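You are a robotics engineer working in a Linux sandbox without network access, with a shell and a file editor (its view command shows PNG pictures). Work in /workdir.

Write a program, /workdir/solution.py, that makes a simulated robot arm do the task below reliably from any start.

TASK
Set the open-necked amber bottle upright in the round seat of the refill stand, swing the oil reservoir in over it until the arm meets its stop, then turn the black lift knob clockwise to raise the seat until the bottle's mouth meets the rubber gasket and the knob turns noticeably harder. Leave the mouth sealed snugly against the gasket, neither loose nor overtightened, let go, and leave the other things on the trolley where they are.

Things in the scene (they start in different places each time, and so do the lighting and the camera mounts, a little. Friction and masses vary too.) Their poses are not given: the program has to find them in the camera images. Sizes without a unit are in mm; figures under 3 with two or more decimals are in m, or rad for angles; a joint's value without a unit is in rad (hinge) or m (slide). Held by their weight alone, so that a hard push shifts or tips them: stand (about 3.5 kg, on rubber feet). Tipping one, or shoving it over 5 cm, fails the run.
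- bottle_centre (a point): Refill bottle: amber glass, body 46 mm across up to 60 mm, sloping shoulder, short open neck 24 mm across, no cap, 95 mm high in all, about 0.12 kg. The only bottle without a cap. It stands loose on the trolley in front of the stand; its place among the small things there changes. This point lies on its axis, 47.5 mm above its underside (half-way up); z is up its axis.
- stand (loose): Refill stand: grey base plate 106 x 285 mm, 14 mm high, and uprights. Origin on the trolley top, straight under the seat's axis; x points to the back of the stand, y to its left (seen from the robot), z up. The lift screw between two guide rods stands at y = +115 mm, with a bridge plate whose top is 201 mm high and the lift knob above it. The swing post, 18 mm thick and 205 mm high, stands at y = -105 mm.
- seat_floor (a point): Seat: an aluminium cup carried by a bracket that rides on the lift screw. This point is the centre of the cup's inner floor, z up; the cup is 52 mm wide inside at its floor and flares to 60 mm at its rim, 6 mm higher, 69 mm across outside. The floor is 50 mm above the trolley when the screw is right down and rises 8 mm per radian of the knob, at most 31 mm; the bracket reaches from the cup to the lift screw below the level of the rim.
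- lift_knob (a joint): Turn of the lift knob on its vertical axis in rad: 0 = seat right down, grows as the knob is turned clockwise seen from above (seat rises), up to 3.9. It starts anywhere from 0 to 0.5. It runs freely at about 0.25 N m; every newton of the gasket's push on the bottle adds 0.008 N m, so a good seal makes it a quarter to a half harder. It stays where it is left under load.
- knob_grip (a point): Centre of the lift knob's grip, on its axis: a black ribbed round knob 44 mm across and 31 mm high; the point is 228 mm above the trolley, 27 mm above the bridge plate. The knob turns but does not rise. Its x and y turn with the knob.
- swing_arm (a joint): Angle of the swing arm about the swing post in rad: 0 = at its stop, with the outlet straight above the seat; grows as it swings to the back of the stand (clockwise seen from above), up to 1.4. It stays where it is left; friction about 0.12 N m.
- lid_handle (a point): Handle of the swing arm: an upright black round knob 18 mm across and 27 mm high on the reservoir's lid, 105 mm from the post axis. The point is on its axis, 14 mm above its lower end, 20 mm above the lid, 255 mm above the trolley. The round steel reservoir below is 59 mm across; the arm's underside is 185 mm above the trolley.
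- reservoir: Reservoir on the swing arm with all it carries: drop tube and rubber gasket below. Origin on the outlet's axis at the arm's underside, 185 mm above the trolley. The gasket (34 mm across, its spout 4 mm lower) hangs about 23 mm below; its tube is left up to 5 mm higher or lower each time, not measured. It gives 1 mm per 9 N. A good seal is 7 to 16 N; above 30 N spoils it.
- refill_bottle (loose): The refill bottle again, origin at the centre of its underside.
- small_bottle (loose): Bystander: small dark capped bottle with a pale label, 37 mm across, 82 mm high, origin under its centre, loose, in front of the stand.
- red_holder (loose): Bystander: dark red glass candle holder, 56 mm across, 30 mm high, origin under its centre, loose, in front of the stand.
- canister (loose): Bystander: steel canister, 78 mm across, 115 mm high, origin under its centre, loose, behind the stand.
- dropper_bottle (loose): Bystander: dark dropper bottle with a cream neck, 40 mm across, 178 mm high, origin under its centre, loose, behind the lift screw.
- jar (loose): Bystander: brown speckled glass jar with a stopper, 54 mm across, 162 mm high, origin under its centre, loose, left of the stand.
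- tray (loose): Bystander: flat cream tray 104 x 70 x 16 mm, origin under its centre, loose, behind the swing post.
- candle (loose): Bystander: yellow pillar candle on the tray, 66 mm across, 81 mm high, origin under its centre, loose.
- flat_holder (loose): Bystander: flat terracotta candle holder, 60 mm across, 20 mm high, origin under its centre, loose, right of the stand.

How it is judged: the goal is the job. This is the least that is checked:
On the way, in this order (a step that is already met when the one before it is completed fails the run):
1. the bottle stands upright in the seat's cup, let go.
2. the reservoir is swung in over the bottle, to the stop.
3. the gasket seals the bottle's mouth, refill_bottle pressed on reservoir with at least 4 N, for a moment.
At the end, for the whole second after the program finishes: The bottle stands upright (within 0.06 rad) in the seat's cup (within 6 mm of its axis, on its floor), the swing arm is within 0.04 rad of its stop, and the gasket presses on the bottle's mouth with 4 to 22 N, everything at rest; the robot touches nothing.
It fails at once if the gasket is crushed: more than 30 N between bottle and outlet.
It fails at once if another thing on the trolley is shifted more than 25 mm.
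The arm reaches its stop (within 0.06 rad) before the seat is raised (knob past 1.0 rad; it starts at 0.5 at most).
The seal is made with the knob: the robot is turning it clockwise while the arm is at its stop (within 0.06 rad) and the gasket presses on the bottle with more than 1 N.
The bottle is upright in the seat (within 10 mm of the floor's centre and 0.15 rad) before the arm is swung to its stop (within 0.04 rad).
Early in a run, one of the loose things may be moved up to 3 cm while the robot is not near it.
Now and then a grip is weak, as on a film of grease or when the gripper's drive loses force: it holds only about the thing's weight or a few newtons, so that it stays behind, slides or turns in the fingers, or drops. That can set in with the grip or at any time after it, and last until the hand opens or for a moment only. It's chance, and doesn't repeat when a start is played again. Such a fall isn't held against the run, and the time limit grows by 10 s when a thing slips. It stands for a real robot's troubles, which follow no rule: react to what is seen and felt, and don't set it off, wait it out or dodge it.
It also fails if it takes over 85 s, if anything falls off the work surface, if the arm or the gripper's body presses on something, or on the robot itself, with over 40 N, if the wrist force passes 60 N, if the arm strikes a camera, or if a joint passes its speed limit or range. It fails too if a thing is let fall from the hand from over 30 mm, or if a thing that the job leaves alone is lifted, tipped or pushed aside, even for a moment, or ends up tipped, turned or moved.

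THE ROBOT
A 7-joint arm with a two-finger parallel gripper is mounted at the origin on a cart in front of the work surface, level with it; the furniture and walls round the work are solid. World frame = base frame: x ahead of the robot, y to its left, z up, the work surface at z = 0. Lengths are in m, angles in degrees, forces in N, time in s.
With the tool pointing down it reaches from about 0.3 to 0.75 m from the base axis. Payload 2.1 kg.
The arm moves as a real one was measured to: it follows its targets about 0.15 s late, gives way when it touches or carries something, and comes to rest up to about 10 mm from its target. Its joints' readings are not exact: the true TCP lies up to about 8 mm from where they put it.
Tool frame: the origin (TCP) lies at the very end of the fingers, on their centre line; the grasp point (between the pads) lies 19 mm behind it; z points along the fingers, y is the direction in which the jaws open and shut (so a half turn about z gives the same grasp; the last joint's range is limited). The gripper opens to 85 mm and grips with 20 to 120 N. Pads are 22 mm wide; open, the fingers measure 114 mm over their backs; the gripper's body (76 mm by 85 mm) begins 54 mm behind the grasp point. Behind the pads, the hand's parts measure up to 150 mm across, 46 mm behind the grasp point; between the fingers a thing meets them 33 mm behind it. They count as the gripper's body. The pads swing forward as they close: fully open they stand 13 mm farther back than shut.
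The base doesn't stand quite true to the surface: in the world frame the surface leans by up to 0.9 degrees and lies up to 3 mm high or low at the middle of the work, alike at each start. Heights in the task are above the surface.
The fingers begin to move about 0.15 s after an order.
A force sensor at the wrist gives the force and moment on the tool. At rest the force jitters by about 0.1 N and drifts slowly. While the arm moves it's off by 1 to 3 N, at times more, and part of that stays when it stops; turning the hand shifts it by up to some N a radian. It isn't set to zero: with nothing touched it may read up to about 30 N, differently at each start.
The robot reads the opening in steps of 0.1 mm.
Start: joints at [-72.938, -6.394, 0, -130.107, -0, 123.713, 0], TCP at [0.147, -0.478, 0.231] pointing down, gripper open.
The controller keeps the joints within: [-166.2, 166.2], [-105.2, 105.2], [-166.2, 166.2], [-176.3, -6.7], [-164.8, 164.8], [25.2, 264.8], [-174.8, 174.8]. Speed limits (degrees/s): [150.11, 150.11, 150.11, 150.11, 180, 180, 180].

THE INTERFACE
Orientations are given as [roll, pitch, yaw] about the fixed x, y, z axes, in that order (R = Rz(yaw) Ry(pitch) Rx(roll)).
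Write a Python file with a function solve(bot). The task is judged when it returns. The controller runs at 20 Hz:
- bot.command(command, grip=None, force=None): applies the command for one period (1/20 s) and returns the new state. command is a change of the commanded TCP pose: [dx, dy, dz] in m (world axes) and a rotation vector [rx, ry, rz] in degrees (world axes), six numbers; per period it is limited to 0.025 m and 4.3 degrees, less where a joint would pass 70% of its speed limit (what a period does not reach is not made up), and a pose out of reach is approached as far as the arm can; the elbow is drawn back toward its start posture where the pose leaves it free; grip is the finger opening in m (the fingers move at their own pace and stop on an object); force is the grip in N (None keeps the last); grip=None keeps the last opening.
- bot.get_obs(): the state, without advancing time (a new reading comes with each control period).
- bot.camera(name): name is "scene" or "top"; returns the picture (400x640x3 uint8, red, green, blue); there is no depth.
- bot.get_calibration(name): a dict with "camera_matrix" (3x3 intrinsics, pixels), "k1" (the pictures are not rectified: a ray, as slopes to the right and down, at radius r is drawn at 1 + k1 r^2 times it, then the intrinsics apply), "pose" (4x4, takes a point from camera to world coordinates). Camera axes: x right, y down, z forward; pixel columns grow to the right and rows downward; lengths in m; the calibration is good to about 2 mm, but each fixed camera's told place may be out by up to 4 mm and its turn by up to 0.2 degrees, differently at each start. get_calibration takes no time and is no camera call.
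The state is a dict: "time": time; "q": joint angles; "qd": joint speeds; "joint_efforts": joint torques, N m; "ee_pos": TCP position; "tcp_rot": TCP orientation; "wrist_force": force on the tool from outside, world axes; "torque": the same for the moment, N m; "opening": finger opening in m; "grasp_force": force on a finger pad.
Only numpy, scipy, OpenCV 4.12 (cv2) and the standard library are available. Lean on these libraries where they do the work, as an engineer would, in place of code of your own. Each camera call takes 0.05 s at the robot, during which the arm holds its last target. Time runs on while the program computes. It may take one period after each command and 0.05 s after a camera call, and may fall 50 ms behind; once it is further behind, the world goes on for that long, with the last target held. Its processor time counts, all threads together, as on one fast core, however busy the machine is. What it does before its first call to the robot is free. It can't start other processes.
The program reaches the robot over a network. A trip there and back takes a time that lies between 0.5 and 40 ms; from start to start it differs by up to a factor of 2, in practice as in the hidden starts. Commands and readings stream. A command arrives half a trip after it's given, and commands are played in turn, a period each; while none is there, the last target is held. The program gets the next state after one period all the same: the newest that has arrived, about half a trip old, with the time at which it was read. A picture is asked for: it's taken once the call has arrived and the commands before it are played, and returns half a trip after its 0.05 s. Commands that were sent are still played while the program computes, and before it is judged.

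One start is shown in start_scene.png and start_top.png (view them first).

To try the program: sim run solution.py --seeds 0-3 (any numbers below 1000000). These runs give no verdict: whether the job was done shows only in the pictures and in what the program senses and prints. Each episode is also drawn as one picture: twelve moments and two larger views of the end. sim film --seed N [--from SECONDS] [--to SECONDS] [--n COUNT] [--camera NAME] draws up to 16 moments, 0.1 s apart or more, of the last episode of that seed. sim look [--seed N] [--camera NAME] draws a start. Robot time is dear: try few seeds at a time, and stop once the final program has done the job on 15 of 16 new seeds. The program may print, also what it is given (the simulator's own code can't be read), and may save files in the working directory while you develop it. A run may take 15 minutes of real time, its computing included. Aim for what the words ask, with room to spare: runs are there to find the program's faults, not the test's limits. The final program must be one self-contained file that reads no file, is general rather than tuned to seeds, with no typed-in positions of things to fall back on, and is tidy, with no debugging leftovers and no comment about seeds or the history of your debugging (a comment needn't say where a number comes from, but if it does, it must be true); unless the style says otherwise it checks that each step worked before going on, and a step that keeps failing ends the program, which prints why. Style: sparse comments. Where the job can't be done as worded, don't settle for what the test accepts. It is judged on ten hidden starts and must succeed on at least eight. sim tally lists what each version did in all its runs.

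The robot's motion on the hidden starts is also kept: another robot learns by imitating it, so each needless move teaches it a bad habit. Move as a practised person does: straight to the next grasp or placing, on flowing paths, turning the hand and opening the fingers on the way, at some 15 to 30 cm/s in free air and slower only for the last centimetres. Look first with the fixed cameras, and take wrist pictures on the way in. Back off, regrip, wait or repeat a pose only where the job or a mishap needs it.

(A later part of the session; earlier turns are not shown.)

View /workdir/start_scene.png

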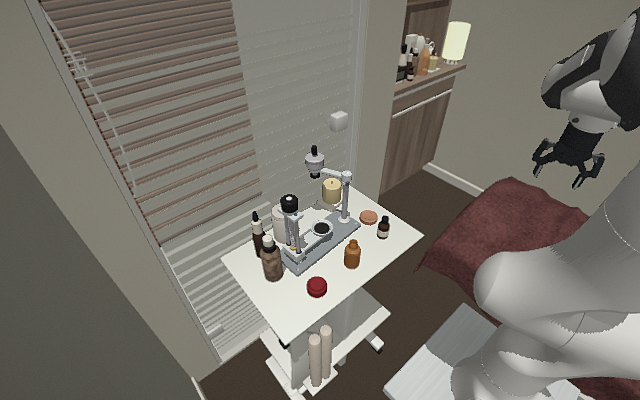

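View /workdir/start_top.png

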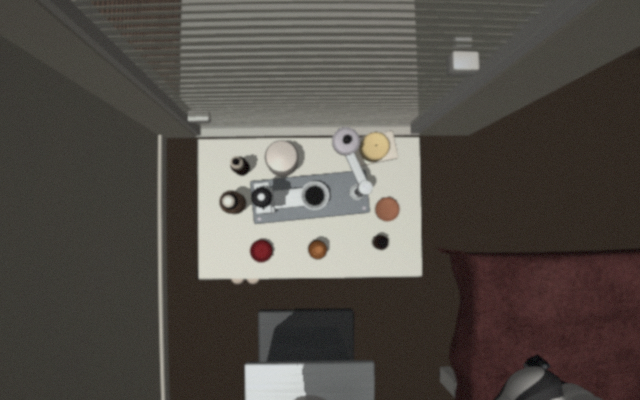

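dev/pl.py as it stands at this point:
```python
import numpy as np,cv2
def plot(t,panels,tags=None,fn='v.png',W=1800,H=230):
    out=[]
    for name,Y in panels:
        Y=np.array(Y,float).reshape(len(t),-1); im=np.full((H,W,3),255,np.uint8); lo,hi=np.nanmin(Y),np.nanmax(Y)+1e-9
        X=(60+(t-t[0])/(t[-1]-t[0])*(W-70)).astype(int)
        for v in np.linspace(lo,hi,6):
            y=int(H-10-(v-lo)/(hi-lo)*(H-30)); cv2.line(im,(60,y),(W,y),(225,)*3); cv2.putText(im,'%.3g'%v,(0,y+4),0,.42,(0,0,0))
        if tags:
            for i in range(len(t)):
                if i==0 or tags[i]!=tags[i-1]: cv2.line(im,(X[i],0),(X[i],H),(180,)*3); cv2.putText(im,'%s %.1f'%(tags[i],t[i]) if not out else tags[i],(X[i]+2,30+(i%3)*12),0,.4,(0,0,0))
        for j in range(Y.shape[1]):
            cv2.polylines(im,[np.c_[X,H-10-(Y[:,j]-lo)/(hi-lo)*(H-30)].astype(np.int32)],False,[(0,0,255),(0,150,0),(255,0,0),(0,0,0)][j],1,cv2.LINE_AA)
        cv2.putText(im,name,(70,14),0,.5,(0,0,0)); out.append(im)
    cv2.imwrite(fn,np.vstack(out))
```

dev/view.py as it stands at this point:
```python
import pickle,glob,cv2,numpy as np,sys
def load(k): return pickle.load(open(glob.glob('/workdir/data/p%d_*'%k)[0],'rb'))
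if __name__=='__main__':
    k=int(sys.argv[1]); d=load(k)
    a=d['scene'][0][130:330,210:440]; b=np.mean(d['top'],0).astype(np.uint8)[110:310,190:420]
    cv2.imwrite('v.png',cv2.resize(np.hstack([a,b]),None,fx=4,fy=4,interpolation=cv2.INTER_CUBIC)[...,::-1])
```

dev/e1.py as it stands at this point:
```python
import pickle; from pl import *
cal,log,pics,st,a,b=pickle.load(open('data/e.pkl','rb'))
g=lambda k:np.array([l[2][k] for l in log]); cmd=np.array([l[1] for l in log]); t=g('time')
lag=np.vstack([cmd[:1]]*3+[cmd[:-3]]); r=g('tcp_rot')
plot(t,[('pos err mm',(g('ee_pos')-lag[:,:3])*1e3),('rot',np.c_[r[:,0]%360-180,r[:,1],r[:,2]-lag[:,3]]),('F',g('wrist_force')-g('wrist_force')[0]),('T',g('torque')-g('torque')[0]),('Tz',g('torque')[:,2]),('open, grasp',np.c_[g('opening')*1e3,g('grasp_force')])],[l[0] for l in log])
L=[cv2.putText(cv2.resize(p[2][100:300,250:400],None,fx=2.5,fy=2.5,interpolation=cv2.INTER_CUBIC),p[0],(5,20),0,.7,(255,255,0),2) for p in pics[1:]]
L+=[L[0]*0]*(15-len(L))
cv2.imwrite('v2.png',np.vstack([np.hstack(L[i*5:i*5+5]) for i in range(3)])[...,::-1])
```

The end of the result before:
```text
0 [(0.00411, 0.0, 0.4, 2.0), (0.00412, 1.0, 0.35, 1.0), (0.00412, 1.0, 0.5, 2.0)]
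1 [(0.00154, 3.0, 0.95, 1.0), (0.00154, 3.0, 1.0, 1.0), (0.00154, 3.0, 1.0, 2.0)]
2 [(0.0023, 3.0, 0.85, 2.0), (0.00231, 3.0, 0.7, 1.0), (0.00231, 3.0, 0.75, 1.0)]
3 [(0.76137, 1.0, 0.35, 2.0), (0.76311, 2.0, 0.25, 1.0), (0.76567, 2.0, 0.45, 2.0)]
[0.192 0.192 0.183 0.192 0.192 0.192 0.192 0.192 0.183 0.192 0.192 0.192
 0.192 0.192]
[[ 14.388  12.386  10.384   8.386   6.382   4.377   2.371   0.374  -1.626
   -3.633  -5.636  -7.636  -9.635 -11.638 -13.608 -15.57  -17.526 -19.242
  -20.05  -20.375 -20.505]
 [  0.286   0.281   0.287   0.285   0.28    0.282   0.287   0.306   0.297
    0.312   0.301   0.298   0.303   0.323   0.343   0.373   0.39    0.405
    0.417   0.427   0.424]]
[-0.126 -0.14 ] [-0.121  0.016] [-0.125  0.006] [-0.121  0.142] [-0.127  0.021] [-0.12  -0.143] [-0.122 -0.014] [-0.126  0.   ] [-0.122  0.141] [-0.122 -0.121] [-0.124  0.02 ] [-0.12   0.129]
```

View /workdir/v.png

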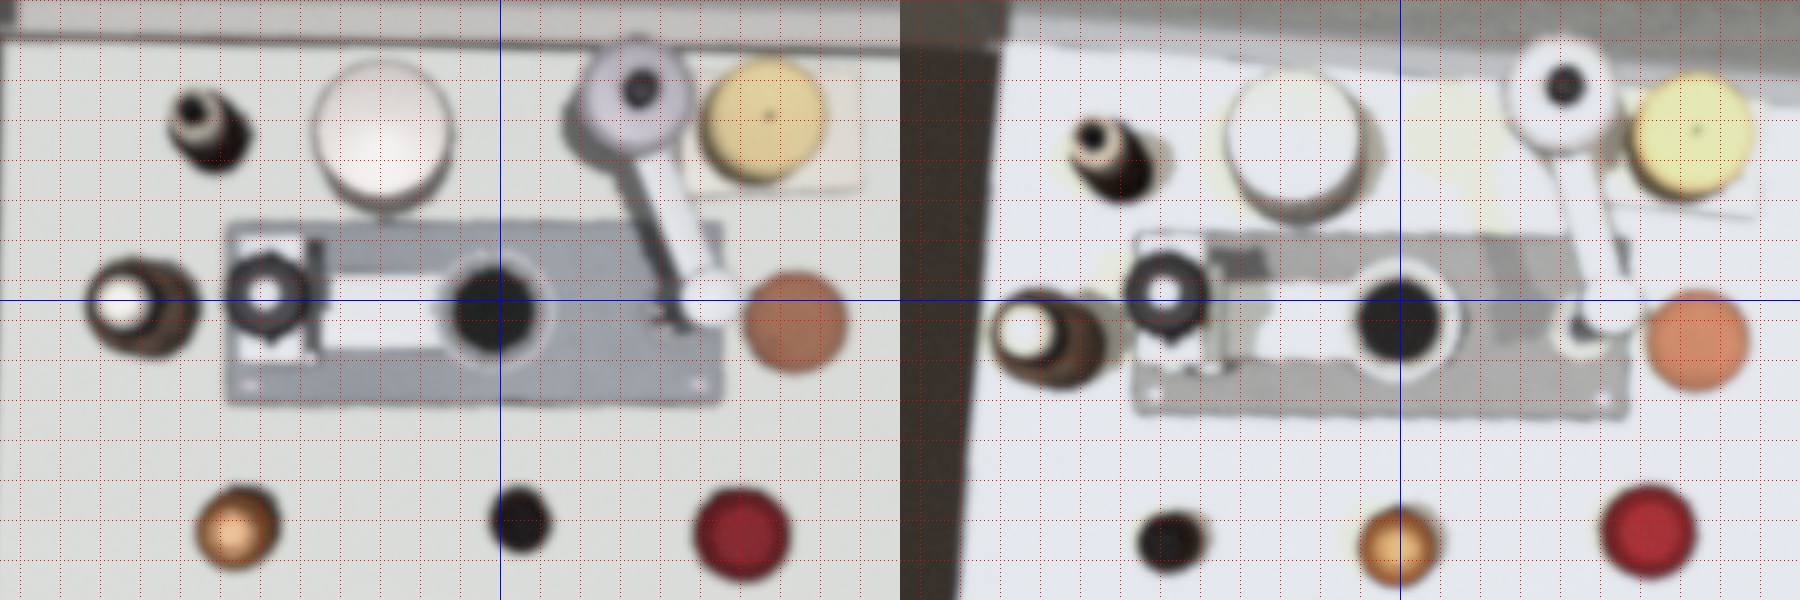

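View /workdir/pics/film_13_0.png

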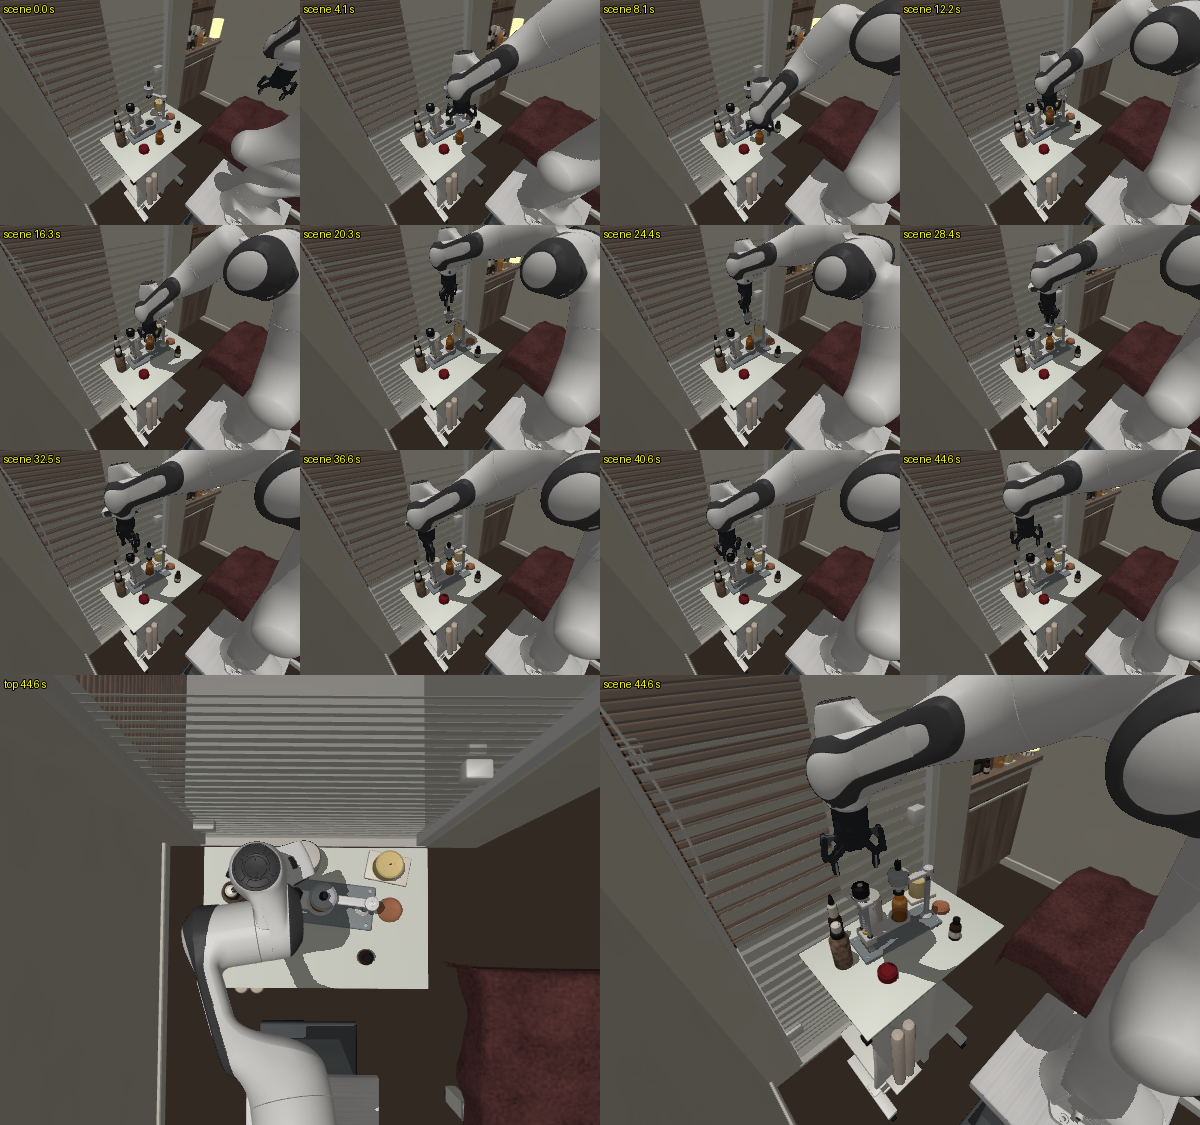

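```bash
cd /workdir; cat > solution.py <<'E'
"""Seat the amber bottle, swing the reservoir in over it and seal it with the lift knob."""
from collections import deque

import cv2
import numpy as np
from scipy.ndimage import maximum_filter
from scipy.optimize import least_squares
from scipy.spatial.transform import Rotation

cv2.setNumThreads(1)

DT = 0.05
TRIES = 4

# The trolley top in the world frame (measured; it is the same at each start).
LEAN = Rotation.from_rotvec([-0.005, 0.0, 0.0])
LEVEL = -0.001
UP = LEAN.apply([0.0, 0.0, 1.0])
REACH = (0.25, 0.85, -0.40, 0.40)
CELL = 0.002

# The stand, in its own frame.
SCREW_Y, POST_Y, SWING_RADIUS = 0.115, -0.105, 0.105
SEAT_Z, KNOB_Z, CAP_Z, HANDLE_Z, GASKET_Z = 0.052, 0.228, 0.243, 0.255, 0.162
PITCH = 0.008
TORQUE_PER_N = 0.008
SEAL_N_PER_RAD = 9000 * PITCH
SEAL_N = 11.5

# Convex outlines, as (height, radius) about each part's reference point.
PROFILES = {
    "seat": [(0.0, 0.023)],
    "cap": [(0.0, 0.0075)],
    "knob": [(-0.0155, 0.021), (0.009, 0.022), (0.0155, 0.017)],
    "handle": [(-0.014, 0.0085), (0.013, 0.0085)],
    "bottle": [(0.0, 0.022), (0.062, 0.022), (0.095, 0.011)],
}
BOTTLE_HEIGHT = 0.095
GRIP_HEIGHT = 0.048
SENSOR_LEVER = 0.26

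TURN = np.linspace(0, 2 * np.pi, 32, endpoint=False)
RING = np.c_[np.cos(TURN), np.sin(TURN), 0 * TURN]


class Failure(Exception):
    pass


def on_trolley(x, y, z=0.0):
    return LEAN.apply([x, y, z]) + [0.0, 0.0, LEVEL]


def pointing_down(yaw):
    return LEAN * Rotation.from_euler("xyz", [np.pi, 0.0, yaw])


# ---------------------------------------------------------------- seeing

class Camera:
    def __init__(self, calibration):
        self.K = np.array(calibration["camera_matrix"], float)
        self.k1 = float(calibration["k1"])
        self.told = np.array(calibration["pose"], float)
        self.correct(np.zeros(6))

    def correct(self, error):
        self.t = self.told[:3, 3] + error[:3]
        self.R = cv2.Rodrigues(error[3:])[0] @ self.told[:3, :3]

    def project(self, points):
        c = (points - self.t) @ self.R
        xy = c[..., :2] / c[..., 2:]
        xy = xy * (1 + self.k1 * (xy ** 2).sum(-1, keepdims=True))
        return xy * self.K[[0, 1], [0, 1]] + self.K[:2, 2]

    def level_with(self, pixel, point):
        """The place seen at the pixel that is as high above the trolley as the point."""
        xy = cv2.undistortPoints(pixel.reshape(1, 1, 2), self.K, np.array([self.k1, 0, 0, 0]))
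        ray = self.R @ np.append(xy[0, 0], 1.0)
        return self.t + ray * ((point - self.t) @ UP) / (ray @ UP)


def sample(image, pixels):
    return cv2.remap(image, pixels.astype(np.float32), None, cv2.INTER_LINEAR,
                     borderMode=cv2.BORDER_REPLICATE)


def ring_kernel(inner, outer):
    g = np.arange(-17, 18) * CELL
    r = np.hypot(*np.meshgrid(g, g))
    mask = ((r >= inner) & (r <= outer)).astype(np.float32)
    return mask / mask.sum()


GRID = np.stack(np.meshgrid(np.arange(*REACH[:2], CELL), np.arange(*REACH[2:], CELL),
                            [0.0], indexing="ij"), -1)[:, :, 0]
GRID = GRID @ LEAN.as_matrix().T + [0.0, 0.0, LEVEL]


class View:
    def __init__(self, camera, picture):
        self.camera = camera
        r, g, b = cv2.split(picture.astype(np.float32))
        self.dark = -np.log((r + g + b) / 3 + 15)
        self.amber = 4 * np.minimum(r - g, g - b) / (r + 20)

    def discs(self, image, height, core, ring, count):
        """The level round spots at this height that stand out most, as (contrast, place)."""
        plan = sample(image, self.camera.project(GRID + height * UP))
        score = cv2.filter2D(plan, -1, ring_kernel(0, core) - ring_kernel(*ring))
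        peaks = (score == maximum_filter(score, 15)) & (score > 0.1)
        return sorted(zip(score[peaks], GRID[peaks]), key=lambda s: -s[0])[:count]

    def outline(self, part, point, count=48):
        rings = np.vstack([point + h * UP + r * RING for h, r in PROFILES[part]])
        hull = cv2.convexHull(self.camera.project(rings).astype(np.float32))[:, 0]
        hull = np.vstack([hull, hull[:1]])
        s = np.r_[0, np.cumsum(np.linalg.norm(np.diff(hull, axis=0), axis=1))]
        u = np.linspace(0, s[-1], count, endpoint=False)
        edge = np.c_[np.interp(u, s, hull[:, 0]), np.interp(u, s, hull[:, 1])]
        tangent = np.roll(edge, -1, 0) - np.roll(edge, 1, 0)
        normal = tangent[:, ::-1] * [1, -1] / np.linalg.norm(tangent, axis=1)[:, None]
        return edge, normal * np.sign(((edge - edge.mean(0)) * normal).sum())

    def match(self, part, point, reach=4):
        """Fit the part's outline near the point; the pixel of that point, or None."""
        image = self.amber if part == "bottle" else -self.dark if part == "cap" else self.dark
        edge, normal = self.outline(part, point)
        g = np.arange(-reach, reach + 1.0)
        shifts = np.stack(np.meshgrid(g, g), -1).reshape(-1, 1, 2)
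        step = sample(image, edge - normal + shifts) - sample(image, edge + normal + shifts)
        fit = np.append(shifts[np.tanh(step / 0.3).mean(1).argmax(), 0], 0.0)
        across = np.arange(-2, 2.01, 0.25)
        for _ in range(2):
            at = edge + fit[:2] + fit[2] * normal
            fall = -np.diff(sample(image, at[:, None] + across[:, None] * normal[:, None]))
            fall = np.maximum(fall, 0)
            found = fall.sum(1) > 0.15
            if found.sum() < 8:
                return None
            miss = fall[found] ** 2 @ (across[1:] - 0.125) / (fall[found] ** 2).sum(1)
            J = np.c_[normal[found], np.ones(found.sum())]
            change = np.zeros(3)
            for _ in range(4):
                weight = 1 / (1 + ((miss - J @ change) / 0.5) ** 2)
                change = np.linalg.solve(J.T * weight @ J + np.diag([0.01, 0.01, 1]), J.T * weight @ miss)
            fit += change
        if weight.sum() < 0.6 * len(edge) or abs(fit[2]) > 1.5:
            return None
        return self.camera.project(point) + fit[:2]

    def locate(self, part, point, reach=4):
        pixel = self.match(part, point, reach)
        return None if pixel is None else self.camera.level_with(pixel, point)


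class Stand:
    def __init__(self, x, y, yaw, swing, lift=0.0):
        self.x, self.y, self.yaw, self.swing, self.lift = x, y, yaw, swing, lift
        c, s = np.cos(yaw), np.sin(yaw)
        self.axes = LEAN.as_matrix() @ [[c, -s, 0], [s, c, 0], [0, 0, 1]]
        self.origin = on_trolley(x, y)

    def at(self, x, y, z):
        return self.origin + self.axes @ [x, y, z]

    def local(self, point):
        return (point - self.origin) @ self.axes

    def on_arc(self, swing, z):
        return self.at(SWING_RADIUS * np.sin(swing), POST_Y + SWING_RADIUS * np.cos(swing), z)

    def swing_of(self, point):
        x, y, _ = self.local(point)
        return np.arctan2(x, y - POST_Y)

    def part(self, name):
        if name == "handle":
            return self.on_arc(self.swing, HANDLE_Z)
        if name == "seat":
            return self.at(0, 0, SEAT_Z + self.lift)
        return self.at(0, SCREW_Y, {"cap": CAP_Z, "knob": KNOB_Z}[name])


class World:
    """Where the stand and the bottle are, kept up from the fixed cameras."""

    def __init__(self, bot):
        self.bot = bot
        self.cameras = {n: Camera(bot.get_calibration(n)) for n in ("top", "scene")}
        self.stand = self.bottle = None

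    def look(self, name="scene"):
        return View(self.cameras[name], self.bot.camera(name))

    def survey(self):
        for _ in range(TRIES):
            views = [self.look("top"), self.look("scene")]
            self.stand = self.find_stand(views[0])
            self.bottle = self.stand and self.find_bottle(views[0])
            if self.bottle is not None and self.adjust(views):
                return
        raise Failure("the stand and the bottle could not be found in the pictures")

    @staticmethod
    def find_stand(view):
        seats = view.discs(view.dark, SEAT_Z, 0.019, (0.027, 0.033), 12)
        caps = view.discs(-view.dark, CAP_Z, 0.005, (0.011, 0.018), 12)
        pairs = [(a * b, seat, cap) for a, seat in seats for b, cap in caps
                 if abs(np.linalg.norm(cap - seat) - SCREW_Y) < 0.006 and cap[1] - seat[1] > 0.06]
        for _, seat, cap in sorted(pairs, key=lambda p: -p[0]):
            yaw = np.arctan2(seat[0] - cap[0], cap[1] - seat[1])
            stand = Stand(*seat[:2], yaw, 0.0)
            if any(view.match(p, stand.part(p)) is None for p in ("seat", "cap", "knob")):
                continue
            swings = np.arange(0.0, 1.5, 0.02)
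            arc = np.array([stand.on_arc(a, HANDLE_Z) for a in swings])[:, None]
            core, ring = (sample(view.dark, view.camera.project(arc + r * RING)).mean(1)
                          for r in (0.004, 0.016))
            stand.swing = swings[(core - ring).argmax()]
            return stand
        return None

    def find_bottle(self, view):
        for _, place in view.discs(view.amber, 0.05, 0.02, (0.028, 0.034), 4):
            if self.stand.local(place)[0] < -0.06 and view.match("bottle", place) is not None:
                return place
        return None

    def adjust(self, views):
        """Fit the stand, the bottle and both cameras' mounting errors to the two views."""
        def points(x):
            stand = Stand(*x[:5])
            return {p: on_trolley(*x[5:7]) if p == "bottle" else stand.part(p) for p in PROFILES}

        def residuals(x):
            model = points(x)
            for view, error in zip(views, x[7:].reshape(2, 6)):
                view.camera.correct(error)
            misses = [(v.camera.project(model[p]) - pixel) / 0.2 for v, p, pixel in seen]
            return np.concatenate(misses + [x[7:] / 0.002, [x[4] / 0.0012]])

        s = self.stand
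        guess = np.r_[s.x, s.y, s.yaw, s.swing, 0.0, self.bottle[:2], np.zeros(12)]
        seen = [(v, p, v.match(p, point, 6)) for v in views for p, point in points(guess).items()]
        seen = [s for s in seen if s[2] is not None]
        if len(seen) < 8 or {s[1] for s in seen} != set(PROFILES):
            return False
        x = least_squares(residuals, guess, x_scale=1e-3, loss="soft_l1", f_scale=2, max_nfev=8).x
        residuals(x)
        self.stand, self.bottle = Stand(*x[:5]), on_trolley(*x[5:7])
        return True

    def follow_stand(self, view):
        """Take up any shift of the stand from those of its parts that are in sight."""
        s = self.stand
        cap = view.locate("cap", s.part("cap"), 14)
        if cap is None or view.match("knob", cap + (KNOB_Z - CAP_Z) * UP, 1) is None:
            return
        seen = {p: view.locate(p, s.part(p), 14) for p in ("seat", "handle")} | {"cap": cap}
        seen = {p: at for p, at in seen.items() if at is not None and abs(
            np.linalg.norm(at - cap) - np.linalg.norm(s.part(p) - s.part("cap"))) < 0.004}
        if max(np.linalg.norm(at - s.part(p)) for p, at in seen.items()) < 0.003:
            return

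        def residuals(x):
            stand = Stand(*x, s.swing, s.lift)
            return np.concatenate([stand.part(p) - at for p, at in seen.items()] + [[0.005 * (x[2] - s.yaw)]])

        self.stand = Stand(*least_squares(residuals, [s.x, s.y, s.yaw]).x, s.swing, s.lift)

    def follow_bottle(self, view):
        place = view.locate("bottle", self.bottle, 14)
        if place is not None:
            self.bottle = place
        return place is not None


# ---------------------------------------------------------------- moving

class Arm:
    """Plays overlapping smooth moves, and trims the target so that the hand really follows."""

    def __init__(self, bot):
        self.bot = bot
        self.state = bot.get_obs()
        self.history = deque([self.state], 4)
        self.ref, self.ref_rot = self.pos, self.rot
        self.sent, self.sent_rot = self.pos, self.rot
        self.lagged = deque([(self.pos, self.rot)] * 3, 3)
        self.due, self.due_rot = self.pos, self.rot
        self.queue = np.zeros((0, 6))
        self.trim = np.zeros(6)
        self.servo = True
        self.grip = None

    @property
    def pos(self):
        return np.array(self.state["ee_pos"])

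    @property
    def rot(self):
        return Rotation.from_euler("xyz", self.state["tcp_rot"], degrees=True)

    @property
    def opening(self):
        return self.state["opening"]

    @property
    def goal(self):
        return self.ref + self.queue[:, :3].sum(0)

    def mean(self, key, count=2):
        return np.mean([s[key] for s in list(self.history)[-count:]], 0)

    def step(self):
        change = np.zeros(6)
        if len(self.queue):
            change, self.queue = self.queue[0], self.queue[1:]
        self.ref = self.ref + change[:3]
        self.ref_rot = Rotation.from_rotvec(change[3:]) * self.ref_rot
        if self.servo:
            tilt = (self.due_rot * self.rot.inv()).as_rotvec() * [1, 1, 0]
            gain = 0.18 / (1 + (np.linalg.norm(change[:3]) / DT / 0.2) ** 2)
            limit = np.repeat([0.015, 0.05], 3)
            self.trim = np.clip(self.trim + gain * np.r_[self.due - self.pos, 0.6 * tilt], -limit, limit)
        target = self.ref + self.trim[:3]
        target_rot = Rotation.from_rotvec(self.trim[3:]) * self.ref_rot
        turn = (target_rot * self.sent_rot.inv()).as_rotvec(degrees=True)
        before = self.state["time"]
        self.state = self.bot.command(np.r_[target - self.sent, turn], self.grip, 40)
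        self.history.append(self.state)
        self.sent, self.sent_rot = target, target_rot
        held = self.lagged[-1]
        for k in range(int(np.clip(round((self.state["time"] - before) / DT), 1, 8)), 0, -1):
            self.lagged.append(held if k > 1 else (self.ref, self.ref_rot))
            pos, rot = self.lagged[0]
            self.due = self.due + 0.42 * (pos - self.due)
            self.due_rot = (rot * self.due_rot.inv()) ** 0.42 * self.due_rot

    def add(self, change, periods, ramp=7):
        weights = np.convolve(np.ones(periods), np.hanning(ramp + 2)[1:-1])
        steps = np.outer(weights / weights.sum(), change)
        queue = np.zeros((max(len(steps), len(self.queue)), 6))
        queue[:len(steps)] += steps
        queue[:len(self.queue)] += self.queue
        self.queue = queue

    def plan(self, pos, rot=None, speed=0.25, spin=1.2, ramp=7):
        """Lay a move over those under way; returns the periods until it begins to slow."""
        turn = np.zeros(3)
        if rot is not None:
            turn = (rot * self.ref_rot.inv() * Rotation.from_rotvec(-self.queue[:, 3:].sum(0))).as_rotvec()
        shift = pos - self.goal
        periods = int(np.ceil(max(np.linalg.norm(shift) / speed, np.linalg.norm(turn) / spin, DT) / DT))
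        self.add(np.r_[shift, turn], periods, ramp)
        return periods

    def run(self, periods, until=None):
        for _ in range(periods):
            self.step()
            if until and until():
                return True
        return False

    def move(self, pos, rot=None, speed=0.25, until=None, **options):
        """Returns as the move begins to slow, so that the next one blends into it."""
        stopped = self.run(self.plan(pos, rot, speed, **options), until)
        if stopped:
            self.halt()
        return stopped

    def finish(self, until=None, extra=3):
        stopped = self.run(len(self.queue) + extra, until)
        self.halt()
        return stopped

    def halt(self):
        self.queue = self.queue[:0]

    def relax(self):
        """Stop pressing: bring the target back to where the hand is."""
        self.halt()
        self.ref, self.trim[:3] = self.ref + self.trim[:3], 0.0
        self.servo = False
        self.plan(self.pos, ramp=3)

    def free(self):
        self.due = self.pos
        self.servo = True

    def pressed(self, force):
        """A test for whether the hand has since met something below it."""
        zero = self.mean("wrist_force", 4)[2]
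        return lambda: self.mean("wrist_force")[2] - zero > force

    def close(self):
        self.grip = 0.0
        self.run(30, lambda: self.state["grasp_force"] > 15 or self.opening < 0.015)
        self.run(2)

    def open(self, width):
        self.grip = width
        self.run(20, lambda: self.opening > width - 0.008)


# ---------------------------------------------------------------- the job

class Job:
    def __init__(self, bot):
        self.world = World(bot)
        self.world.survey()
        self.arm = Arm(bot)

    @property
    def stand(self):
        return self.world.stand

    def attempt(self, step, complaint):
        for _ in range(TRIES):
            if step():
                return
        raise Failure(complaint)

    def run(self):
        self.approach()
        self.attempt(self.seat_bottle, "the bottle could not be set in the seat")
        self.attempt(self.swing_in, "the reservoir would not swing to its stop")
        self.seal()

    def bottle_grip(self):
        return pointing_down(self.stand.yaw - 0.55)

    def approach(self):
        arm, world = self.arm, self.world
        arm.grip = 0.078
        periods = arm.plan(world.bottle + 0.135 * UP, self.bottle_grip(), 0.3, ramp=11)
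        arm.run(periods - 3, lambda: np.linalg.norm((arm.ref - self.stand.origin)[:2]) < 0.2)
        view = world.look()
        world.follow_stand(view)
        arm.step()
        world.follow_bottle(view)
        arm.plan(world.bottle + 0.135 * UP, self.bottle_grip(), 0.1)
        arm.run(len(arm.queue) - 7)

    def seat_bottle(self):
        return self.pick() and self.place()

    def pick(self):
        arm, world = self.arm, self.world
        view = world.look()
        if not world.follow_bottle(view):
            raise Failure("lost the bottle")
        arm.grip = 0.078
        arm.plan(world.bottle + 0.135 * UP, self.bottle_grip(), 0.1)
        arm.run(1, None)
        world.follow_stand(view)
        arm.run(20, lambda: np.linalg.norm((arm.ref - world.bottle)[:2]) < 0.02)
        bump = arm.pressed(4.0)
        if (arm.move(world.bottle + 0.068 * UP, speed=0.18, until=bump)
                or arm.move(world.bottle + GRIP_HEIGHT * UP, speed=0.07, until=bump)
                or arm.finish(bump, extra=1)):
            arm.plan(arm.pos + 0.002 * UP, ramp=3)
        arm.close()
        return 0.042 < arm.opening < 0.048

    def place(self):
        arm, world = self.arm, self.world
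        view = world.look()
        world.follow_bottle(view)
        in_hand = arm.rot.inv().apply(world.bottle - arm.pos)
        offset = arm.ref_rot.apply(in_hand)
        width = arm.opening

        def slipped():
            return arm.opening < width - 0.002

        x, y, _ = self.stand.local(world.bottle)
        seat = self.stand.part("seat")
        if abs(y) > 0.04:
            route = [world.bottle + 0.098 * UP, self.stand.at(-0.115, 0, 0.098)]
        else:
            route = [world.bottle + 0.085 * UP]
        for point in route + [seat + 0.026 * UP]:
            if arm.move(point - offset, until=slipped, speed=0.22):
                raise Failure("slipped")
        if arm.finish(slipped, extra=1):
            raise Failure("slipped")
        view = world.look()
        arm.step()
        world.follow_stand(view)
        seat = self.stand.part("seat")
        seen = view.locate("bottle", arm.pos + arm.rot.apply(in_hand), 6)
        if seen is not None:
            offset = arm.ref_rot.apply(arm.rot.inv().apply(seen - arm.pos))
        down = arm.pressed(4.0)
        moment = arm.mean("torque", 4)

        def landed():
            if np.linalg.norm((arm.mean("torque") - moment)[:2]) > 0.15:
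                arm.servo = False
            return down()

        if not arm.move(seat + 0.008 * UP - offset, speed=0.06, until=landed):
            arm.move(seat - 0.016 * UP - offset, speed=0.025, until=landed)
        arm.relax()
        arm.open(0.064)
        world.bottle = seat
        if not world.follow_bottle(world.look()):
            raise Failure("lost the bottle")
        arm.free()
        return np.linalg.norm(world.bottle - seat) < 0.0045

    def swing_in(self):
        arm, world, stand = self.arm, self.world, self.stand

        def facing(swing):
            return pointing_down(stand.yaw + np.pi / 2 - swing)

        x, y, z = stand.local(arm.goal)
        arm.move(stand.at(x, y, 0.20), speed=0.28)
        periods = arm.plan(stand.at(x, y, 0.292), speed=0.28)
        arm.add([0, 0, 0, *(facing(stand.swing) * arm.ref_rot.inv()).as_rotvec()], periods + 12)
        arm.run(periods)
        arm.grip = 0.05
        arm.move(stand.on_arc(stand.swing, 0.292), speed=0.22)
        arm.run(4)
        bump = arm.pressed(5.0)
        if arm.move(stand.on_arc(stand.swing, 0.249), speed=0.12, until=bump):
            return False
        arm.grip = 0.024
        if arm.finish(bump, extra=0):
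            return False

        zero = arm.mean("torque", 4)
        swing, rate, pushes, stopped = stand.swing, 0.0, [], False
        while not stopped and swing > -0.2:
            rate = min(rate + 0.25, 1.3, max(0.25, 3.5 * (swing - 0.04)))
            after = swing - rate * DT
            arm.add(np.r_[stand.on_arc(after, 0) - stand.on_arc(swing, 0), UP * (swing - after)], 1, 1)
            swing = after
            arm.servo = swing > 0.12
            arm.step()
            push = (zero - arm.mean("torque")) @ arm.rot.apply([1, 0, 0]) / SENSOR_LEVER
            if swing > 0.15:
                pushes.append(push)
            else:
                stopped = push > np.median(pushes[-10:] or [1.2]) + 2.0
        arm.relax()
        arm.open(0.045)
        arm.free()
        arm.move(arm.pos + 0.042 * UP, speed=0.2)
        arm.grip = 0.08
        arm.move(stand.at(0, SCREW_Y, 0.275), pointing_down(stand.yaw + np.pi / 2), speed=0.22)
        arm.run(4)
        handle = world.look().locate("handle", stand.on_arc(0.0, HANDLE_Z), 8)
        if handle is None:
            return stopped
        stand.swing = stand.swing_of(handle)
        return stand.swing < 0.03

    def seal(self):
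        arm, stand = self.arm, self.stand
        bump = arm.pressed(5.0)
        arm.move(stand.at(0, SCREW_Y, 0.217), speed=0.12, until=bump)
        arm.finish(bump, extra=1)
        zero = arm.mean("torque", 4)[2]
        arm.servo = False
        arm.close()
        start = np.radians(arm.state["q"][6])
        turned, sent, rate, free, loads = 0.0, 0.0, 0.0, None, []
        target = None
        while sent < 3.3:
            rate = min(rate + 0.2, 0.8 if sent < 0.8 else 0.42)
            change = rate * DT
            if target is not None:
                change = np.clip(target + 0.02 - sent, -0.02, change)
                if turned > target - 0.01 or waited > 10:
                    break
                waited += 1
            sent += change
            give = 0.15 * (arm.pos - arm.sent)
            arm.add(np.r_[give, -UP * change], 1, 1)
            arm.step()
            before, turned = turned, np.radians(arm.state["q"][6]) - start
            torque = arm.state["torque"][2] - zero
            if turned < 0.08:
                continue
            loads.append((turned, torque))
            if turned < 0.3:
                free = np.median([t for _, t in loads])
                continue
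            recent = np.array(loads[-3:])
            extra = recent[:, 1].mean() - free
            if extra < 0.018:
                free += np.clip(torque - free, -1, 1) * min(0.25, 8 * abs(turned - before))
            if extra > 0.03:
                if target is None:
                    waited = 0
                target = recent[:, 0].mean() + (SEAL_N - extra / TORQUE_PER_N) / SEAL_N_PER_RAD
        print("seal", turned, target, free, extra / TORQUE_PER_N)
        arm.open(0.075)
        arm.free()
        arm.move(arm.pos + 0.06 * UP, speed=0.2)
        arm.finish()


def solve(bot):
    try:
        Job(bot).run()
    except Failure as failure:
        print("Stopped:", failure)
E
cat > dev/wrap.py <<'E'


import pickle as _pk, sys as _sys, time as _tm, traceback as _tb
class _Bot:
    def __init__(s,b): s.b=b; s.log=[]; s.pics=[]; s.cal={}
    def tag(s):
        f=_sys._getframe(2)
        while f and not isinstance(f.f_locals.get('self'),Job): f=f.f_back
        if f: s.job=f.f_locals['self']
        return f.f_code.co_name if f else ''
    def get_obs(s): return s.b.get_obs()
    def get_calibration(s,n): s.cal[n]=s.b.get_calibration(n); return s.cal[n]
    def camera(s,n):
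        p=s.b.camera(n); s.pics.append((s.tag(),s.b.get_obs(),n,p)); return p
    def command(s,c,grip=None,force=None):
        t=s.tag(); a=s.job.arm
        grip=_fault(s,t,grip)
        o=s.b.command(c,grip,force); s.log.append((t,np.r_[a.ref,a.due,a.trim,c],o)); return o
def _fault(s,t,g): return g
_solve=solve
_ol=View.locate
def _loc(self,part,point,reach=4):
    r=_ol(self,part,point,reach); _B.notes.append('%.1f %s %s'%(_B.pics[-1][1]['time'],part,None if r is None else ((r-point)[:2]*1e3).round(1))); return r
View.locate=_loc
def solve(bot):
    global _B
    _B=B=_Bot(bot); B.notes=[]
    try: _solve(B)
    except Exception: print(_tb.format_exc())
    B.pics.append(('end',bot.get_obs(),'scene',bot.camera('scene')))
    i='%05d'%(abs(int(B.cal['scene']['pose'][0][3]*1e7))%100000)
    w=B.job.world; s=w.stand
    print('id',i,'; '.join(n for n in B.notes if 'bottle' in n or 'None' not in n and max(map(abs,map(float,n.split('[')[1][:-1].split())))>1.2))
    _pk.dump((B.cal,B.log,B.pics,s and (s.x,s.y,s.yaw,s.swing,s.lift)),open('/workdir/data/r%s.pkl'%i,'wb'))
E
cat > dev/go.sh <<'E'
cd /workdir; cat solution.py dev/wrap.py $2 > dev/logged.py; sim run dev/logged.py --seeds $1
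E
cat > dev/show.py <<'E'
import pickle,sys; from pl import *
cal,log,pics,st=pickle.load(open('data/r%s.pkl'%sys.argv[1],'rb'))
if len(sys.argv)>2: log=[l for l in log if float(sys.argv[2])<l[2]['time']<float(sys.argv[3])]
g=lambda k:np.array([l[2][k] for l in log]); c=np.array([l[1] for l in log]); t=g('time'); r=g('tcp_rot'); p=g('ee_pos')
plot(t,[('pos-due mm',(p[:-1]-c[1:,3:6]).tolist()+[[0,0,0]]*1 and np.r_[p[:-1]-c[1:,3:6],np.zeros((1,3))]*1e3),('z, speed',np.c_[p[:,2],np.linalg.norm(np.gradient(p,t,axis=0),axis=1)]),('tilt',np.c_[r[:,0]%360-180,r[:,1]]),('F',g('wrist_force')-g('wrist_force')[0]),('T',g('torque')-g('torque')[0]),('Tz',g('torque')[:,2]),('open, grasp',np.c_[g('opening')*1e3,g('grasp_force')])],[l[0] for l in log],H=190)
L=[cv2.putText(cv2.resize(p[3][110:310,240:410],None,fx=2.2,fy=2.2,interpolation=cv2.INTER_CUBIC),'%s %.1f'%(p[0],p[1]['time']),(5,20),0,.7,(255,255,0),2) for p in pics[1:]][:20]
L+=[L[0]*0]*(-len(L)%5)
cv2.imwrite('v2.png',np.vstack([np.hstack(L[i:i+5]) for i in range(0,len(L),5)])[...,::-1])
E
cat > dev/t3.py <<'E'
import sys; sys.path.insert(0,'/workdir'); from view import *; from solution import *; import time
class B:
    def __init__(s,d): s.d=d
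    def camera(s,n): return s.d[n][0]
    def get_calibration(s,n): return s.d[n+'_cal']
for k in range(12):
    w=World(B(load(k))); t=time.process_time(); w.survey(); t1=time.process_time(); s=w.stand; v=w.look(); w.follow_stand(v)
    print(k,np.round([s.x,s.y,s.yaw,s.swing,s.lift],4),w.bottle.round(4),round(t1-t,2),round(time.process_time()-t1,3),w.stand is s)
E
python3 dev/t3.py
```

```text
0 [ 5.647e-01  3.110e-02  1.187e-01  1.040e+00 -1.000e-04] [ 4.568e-01 -1.237e-01 -4.000e-04] 0.44 0.014 True
1 [ 5.7100e-01 -1.3500e-02 -1.2350e-01  1.1794e+00 -3.0000e-04] [ 0.4528  0.0172 -0.0011] 0.47 0.016 False
2 [ 5.6110e-01 -1.0700e-02 -9.4400e-02  1.2545e+00 -2.0000e-04] [ 0.4374  0.0074 -0.001 ] 0.85 0.013 True
3 [ 5.5360e-01 -1.9400e-02  1.7400e-02  1.1802e+00  2.0000e-04] [ 0.428   0.1218 -0.0016] 0.77 0.013 True
4 [ 5.7660e-01  1.8300e-02 -5.0300e-02  1.0268e+00  1.0000e-04] [ 0.4507  0.0451 -0.0012] 0.97 0.014 True
5 [ 5.7750e-01  2.0000e-04 -1.0500e-01  1.0106e+00  8.0000e-04] [ 4.432e-01 -1.322e-01 -3.000e-04] 0.34 0.014 True
6 [ 5.687e-01 -9.000e-03 -2.850e-02  9.739e-01  5.000e-04] [ 0.4487 -0.0205 -0.0009] 0.22 0.014 True
7 [5.6050e-01 2.8600e-02 6.1400e-02 1.2986e+00 9.0000e-04] [ 0.4345  0.0191 -0.0011] 0.22 0.013 True
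8 [ 5.7100e-01  2.3900e-02 -5.4500e-02  1.2404e+00 -6.0000e-04] [ 0.4551  0.1698 -0.0018] 0.23 0.013 True
9 [ 5.8020e-01 -1.0700e-02  6.9100e-02  1.2391e+00 -2.0000e-04] [ 4.694e-01 -1.423e-01 -3.000e-04] 0.21 0.012 True
10 [ 5.802e-01 -1.660e-02 -8.400e-02  9.996e-01 -7.000e-04] [ 0.4598  0.0121 -0.0011] 0.21 0.013 True
11 [ 5.5130e-01 -1.4000e-03 -1.1320e-01  1.1135e+00 -9.0000e-04] [ 0.4477  0.1423 -0.0017] 0.24 0.013 True
```

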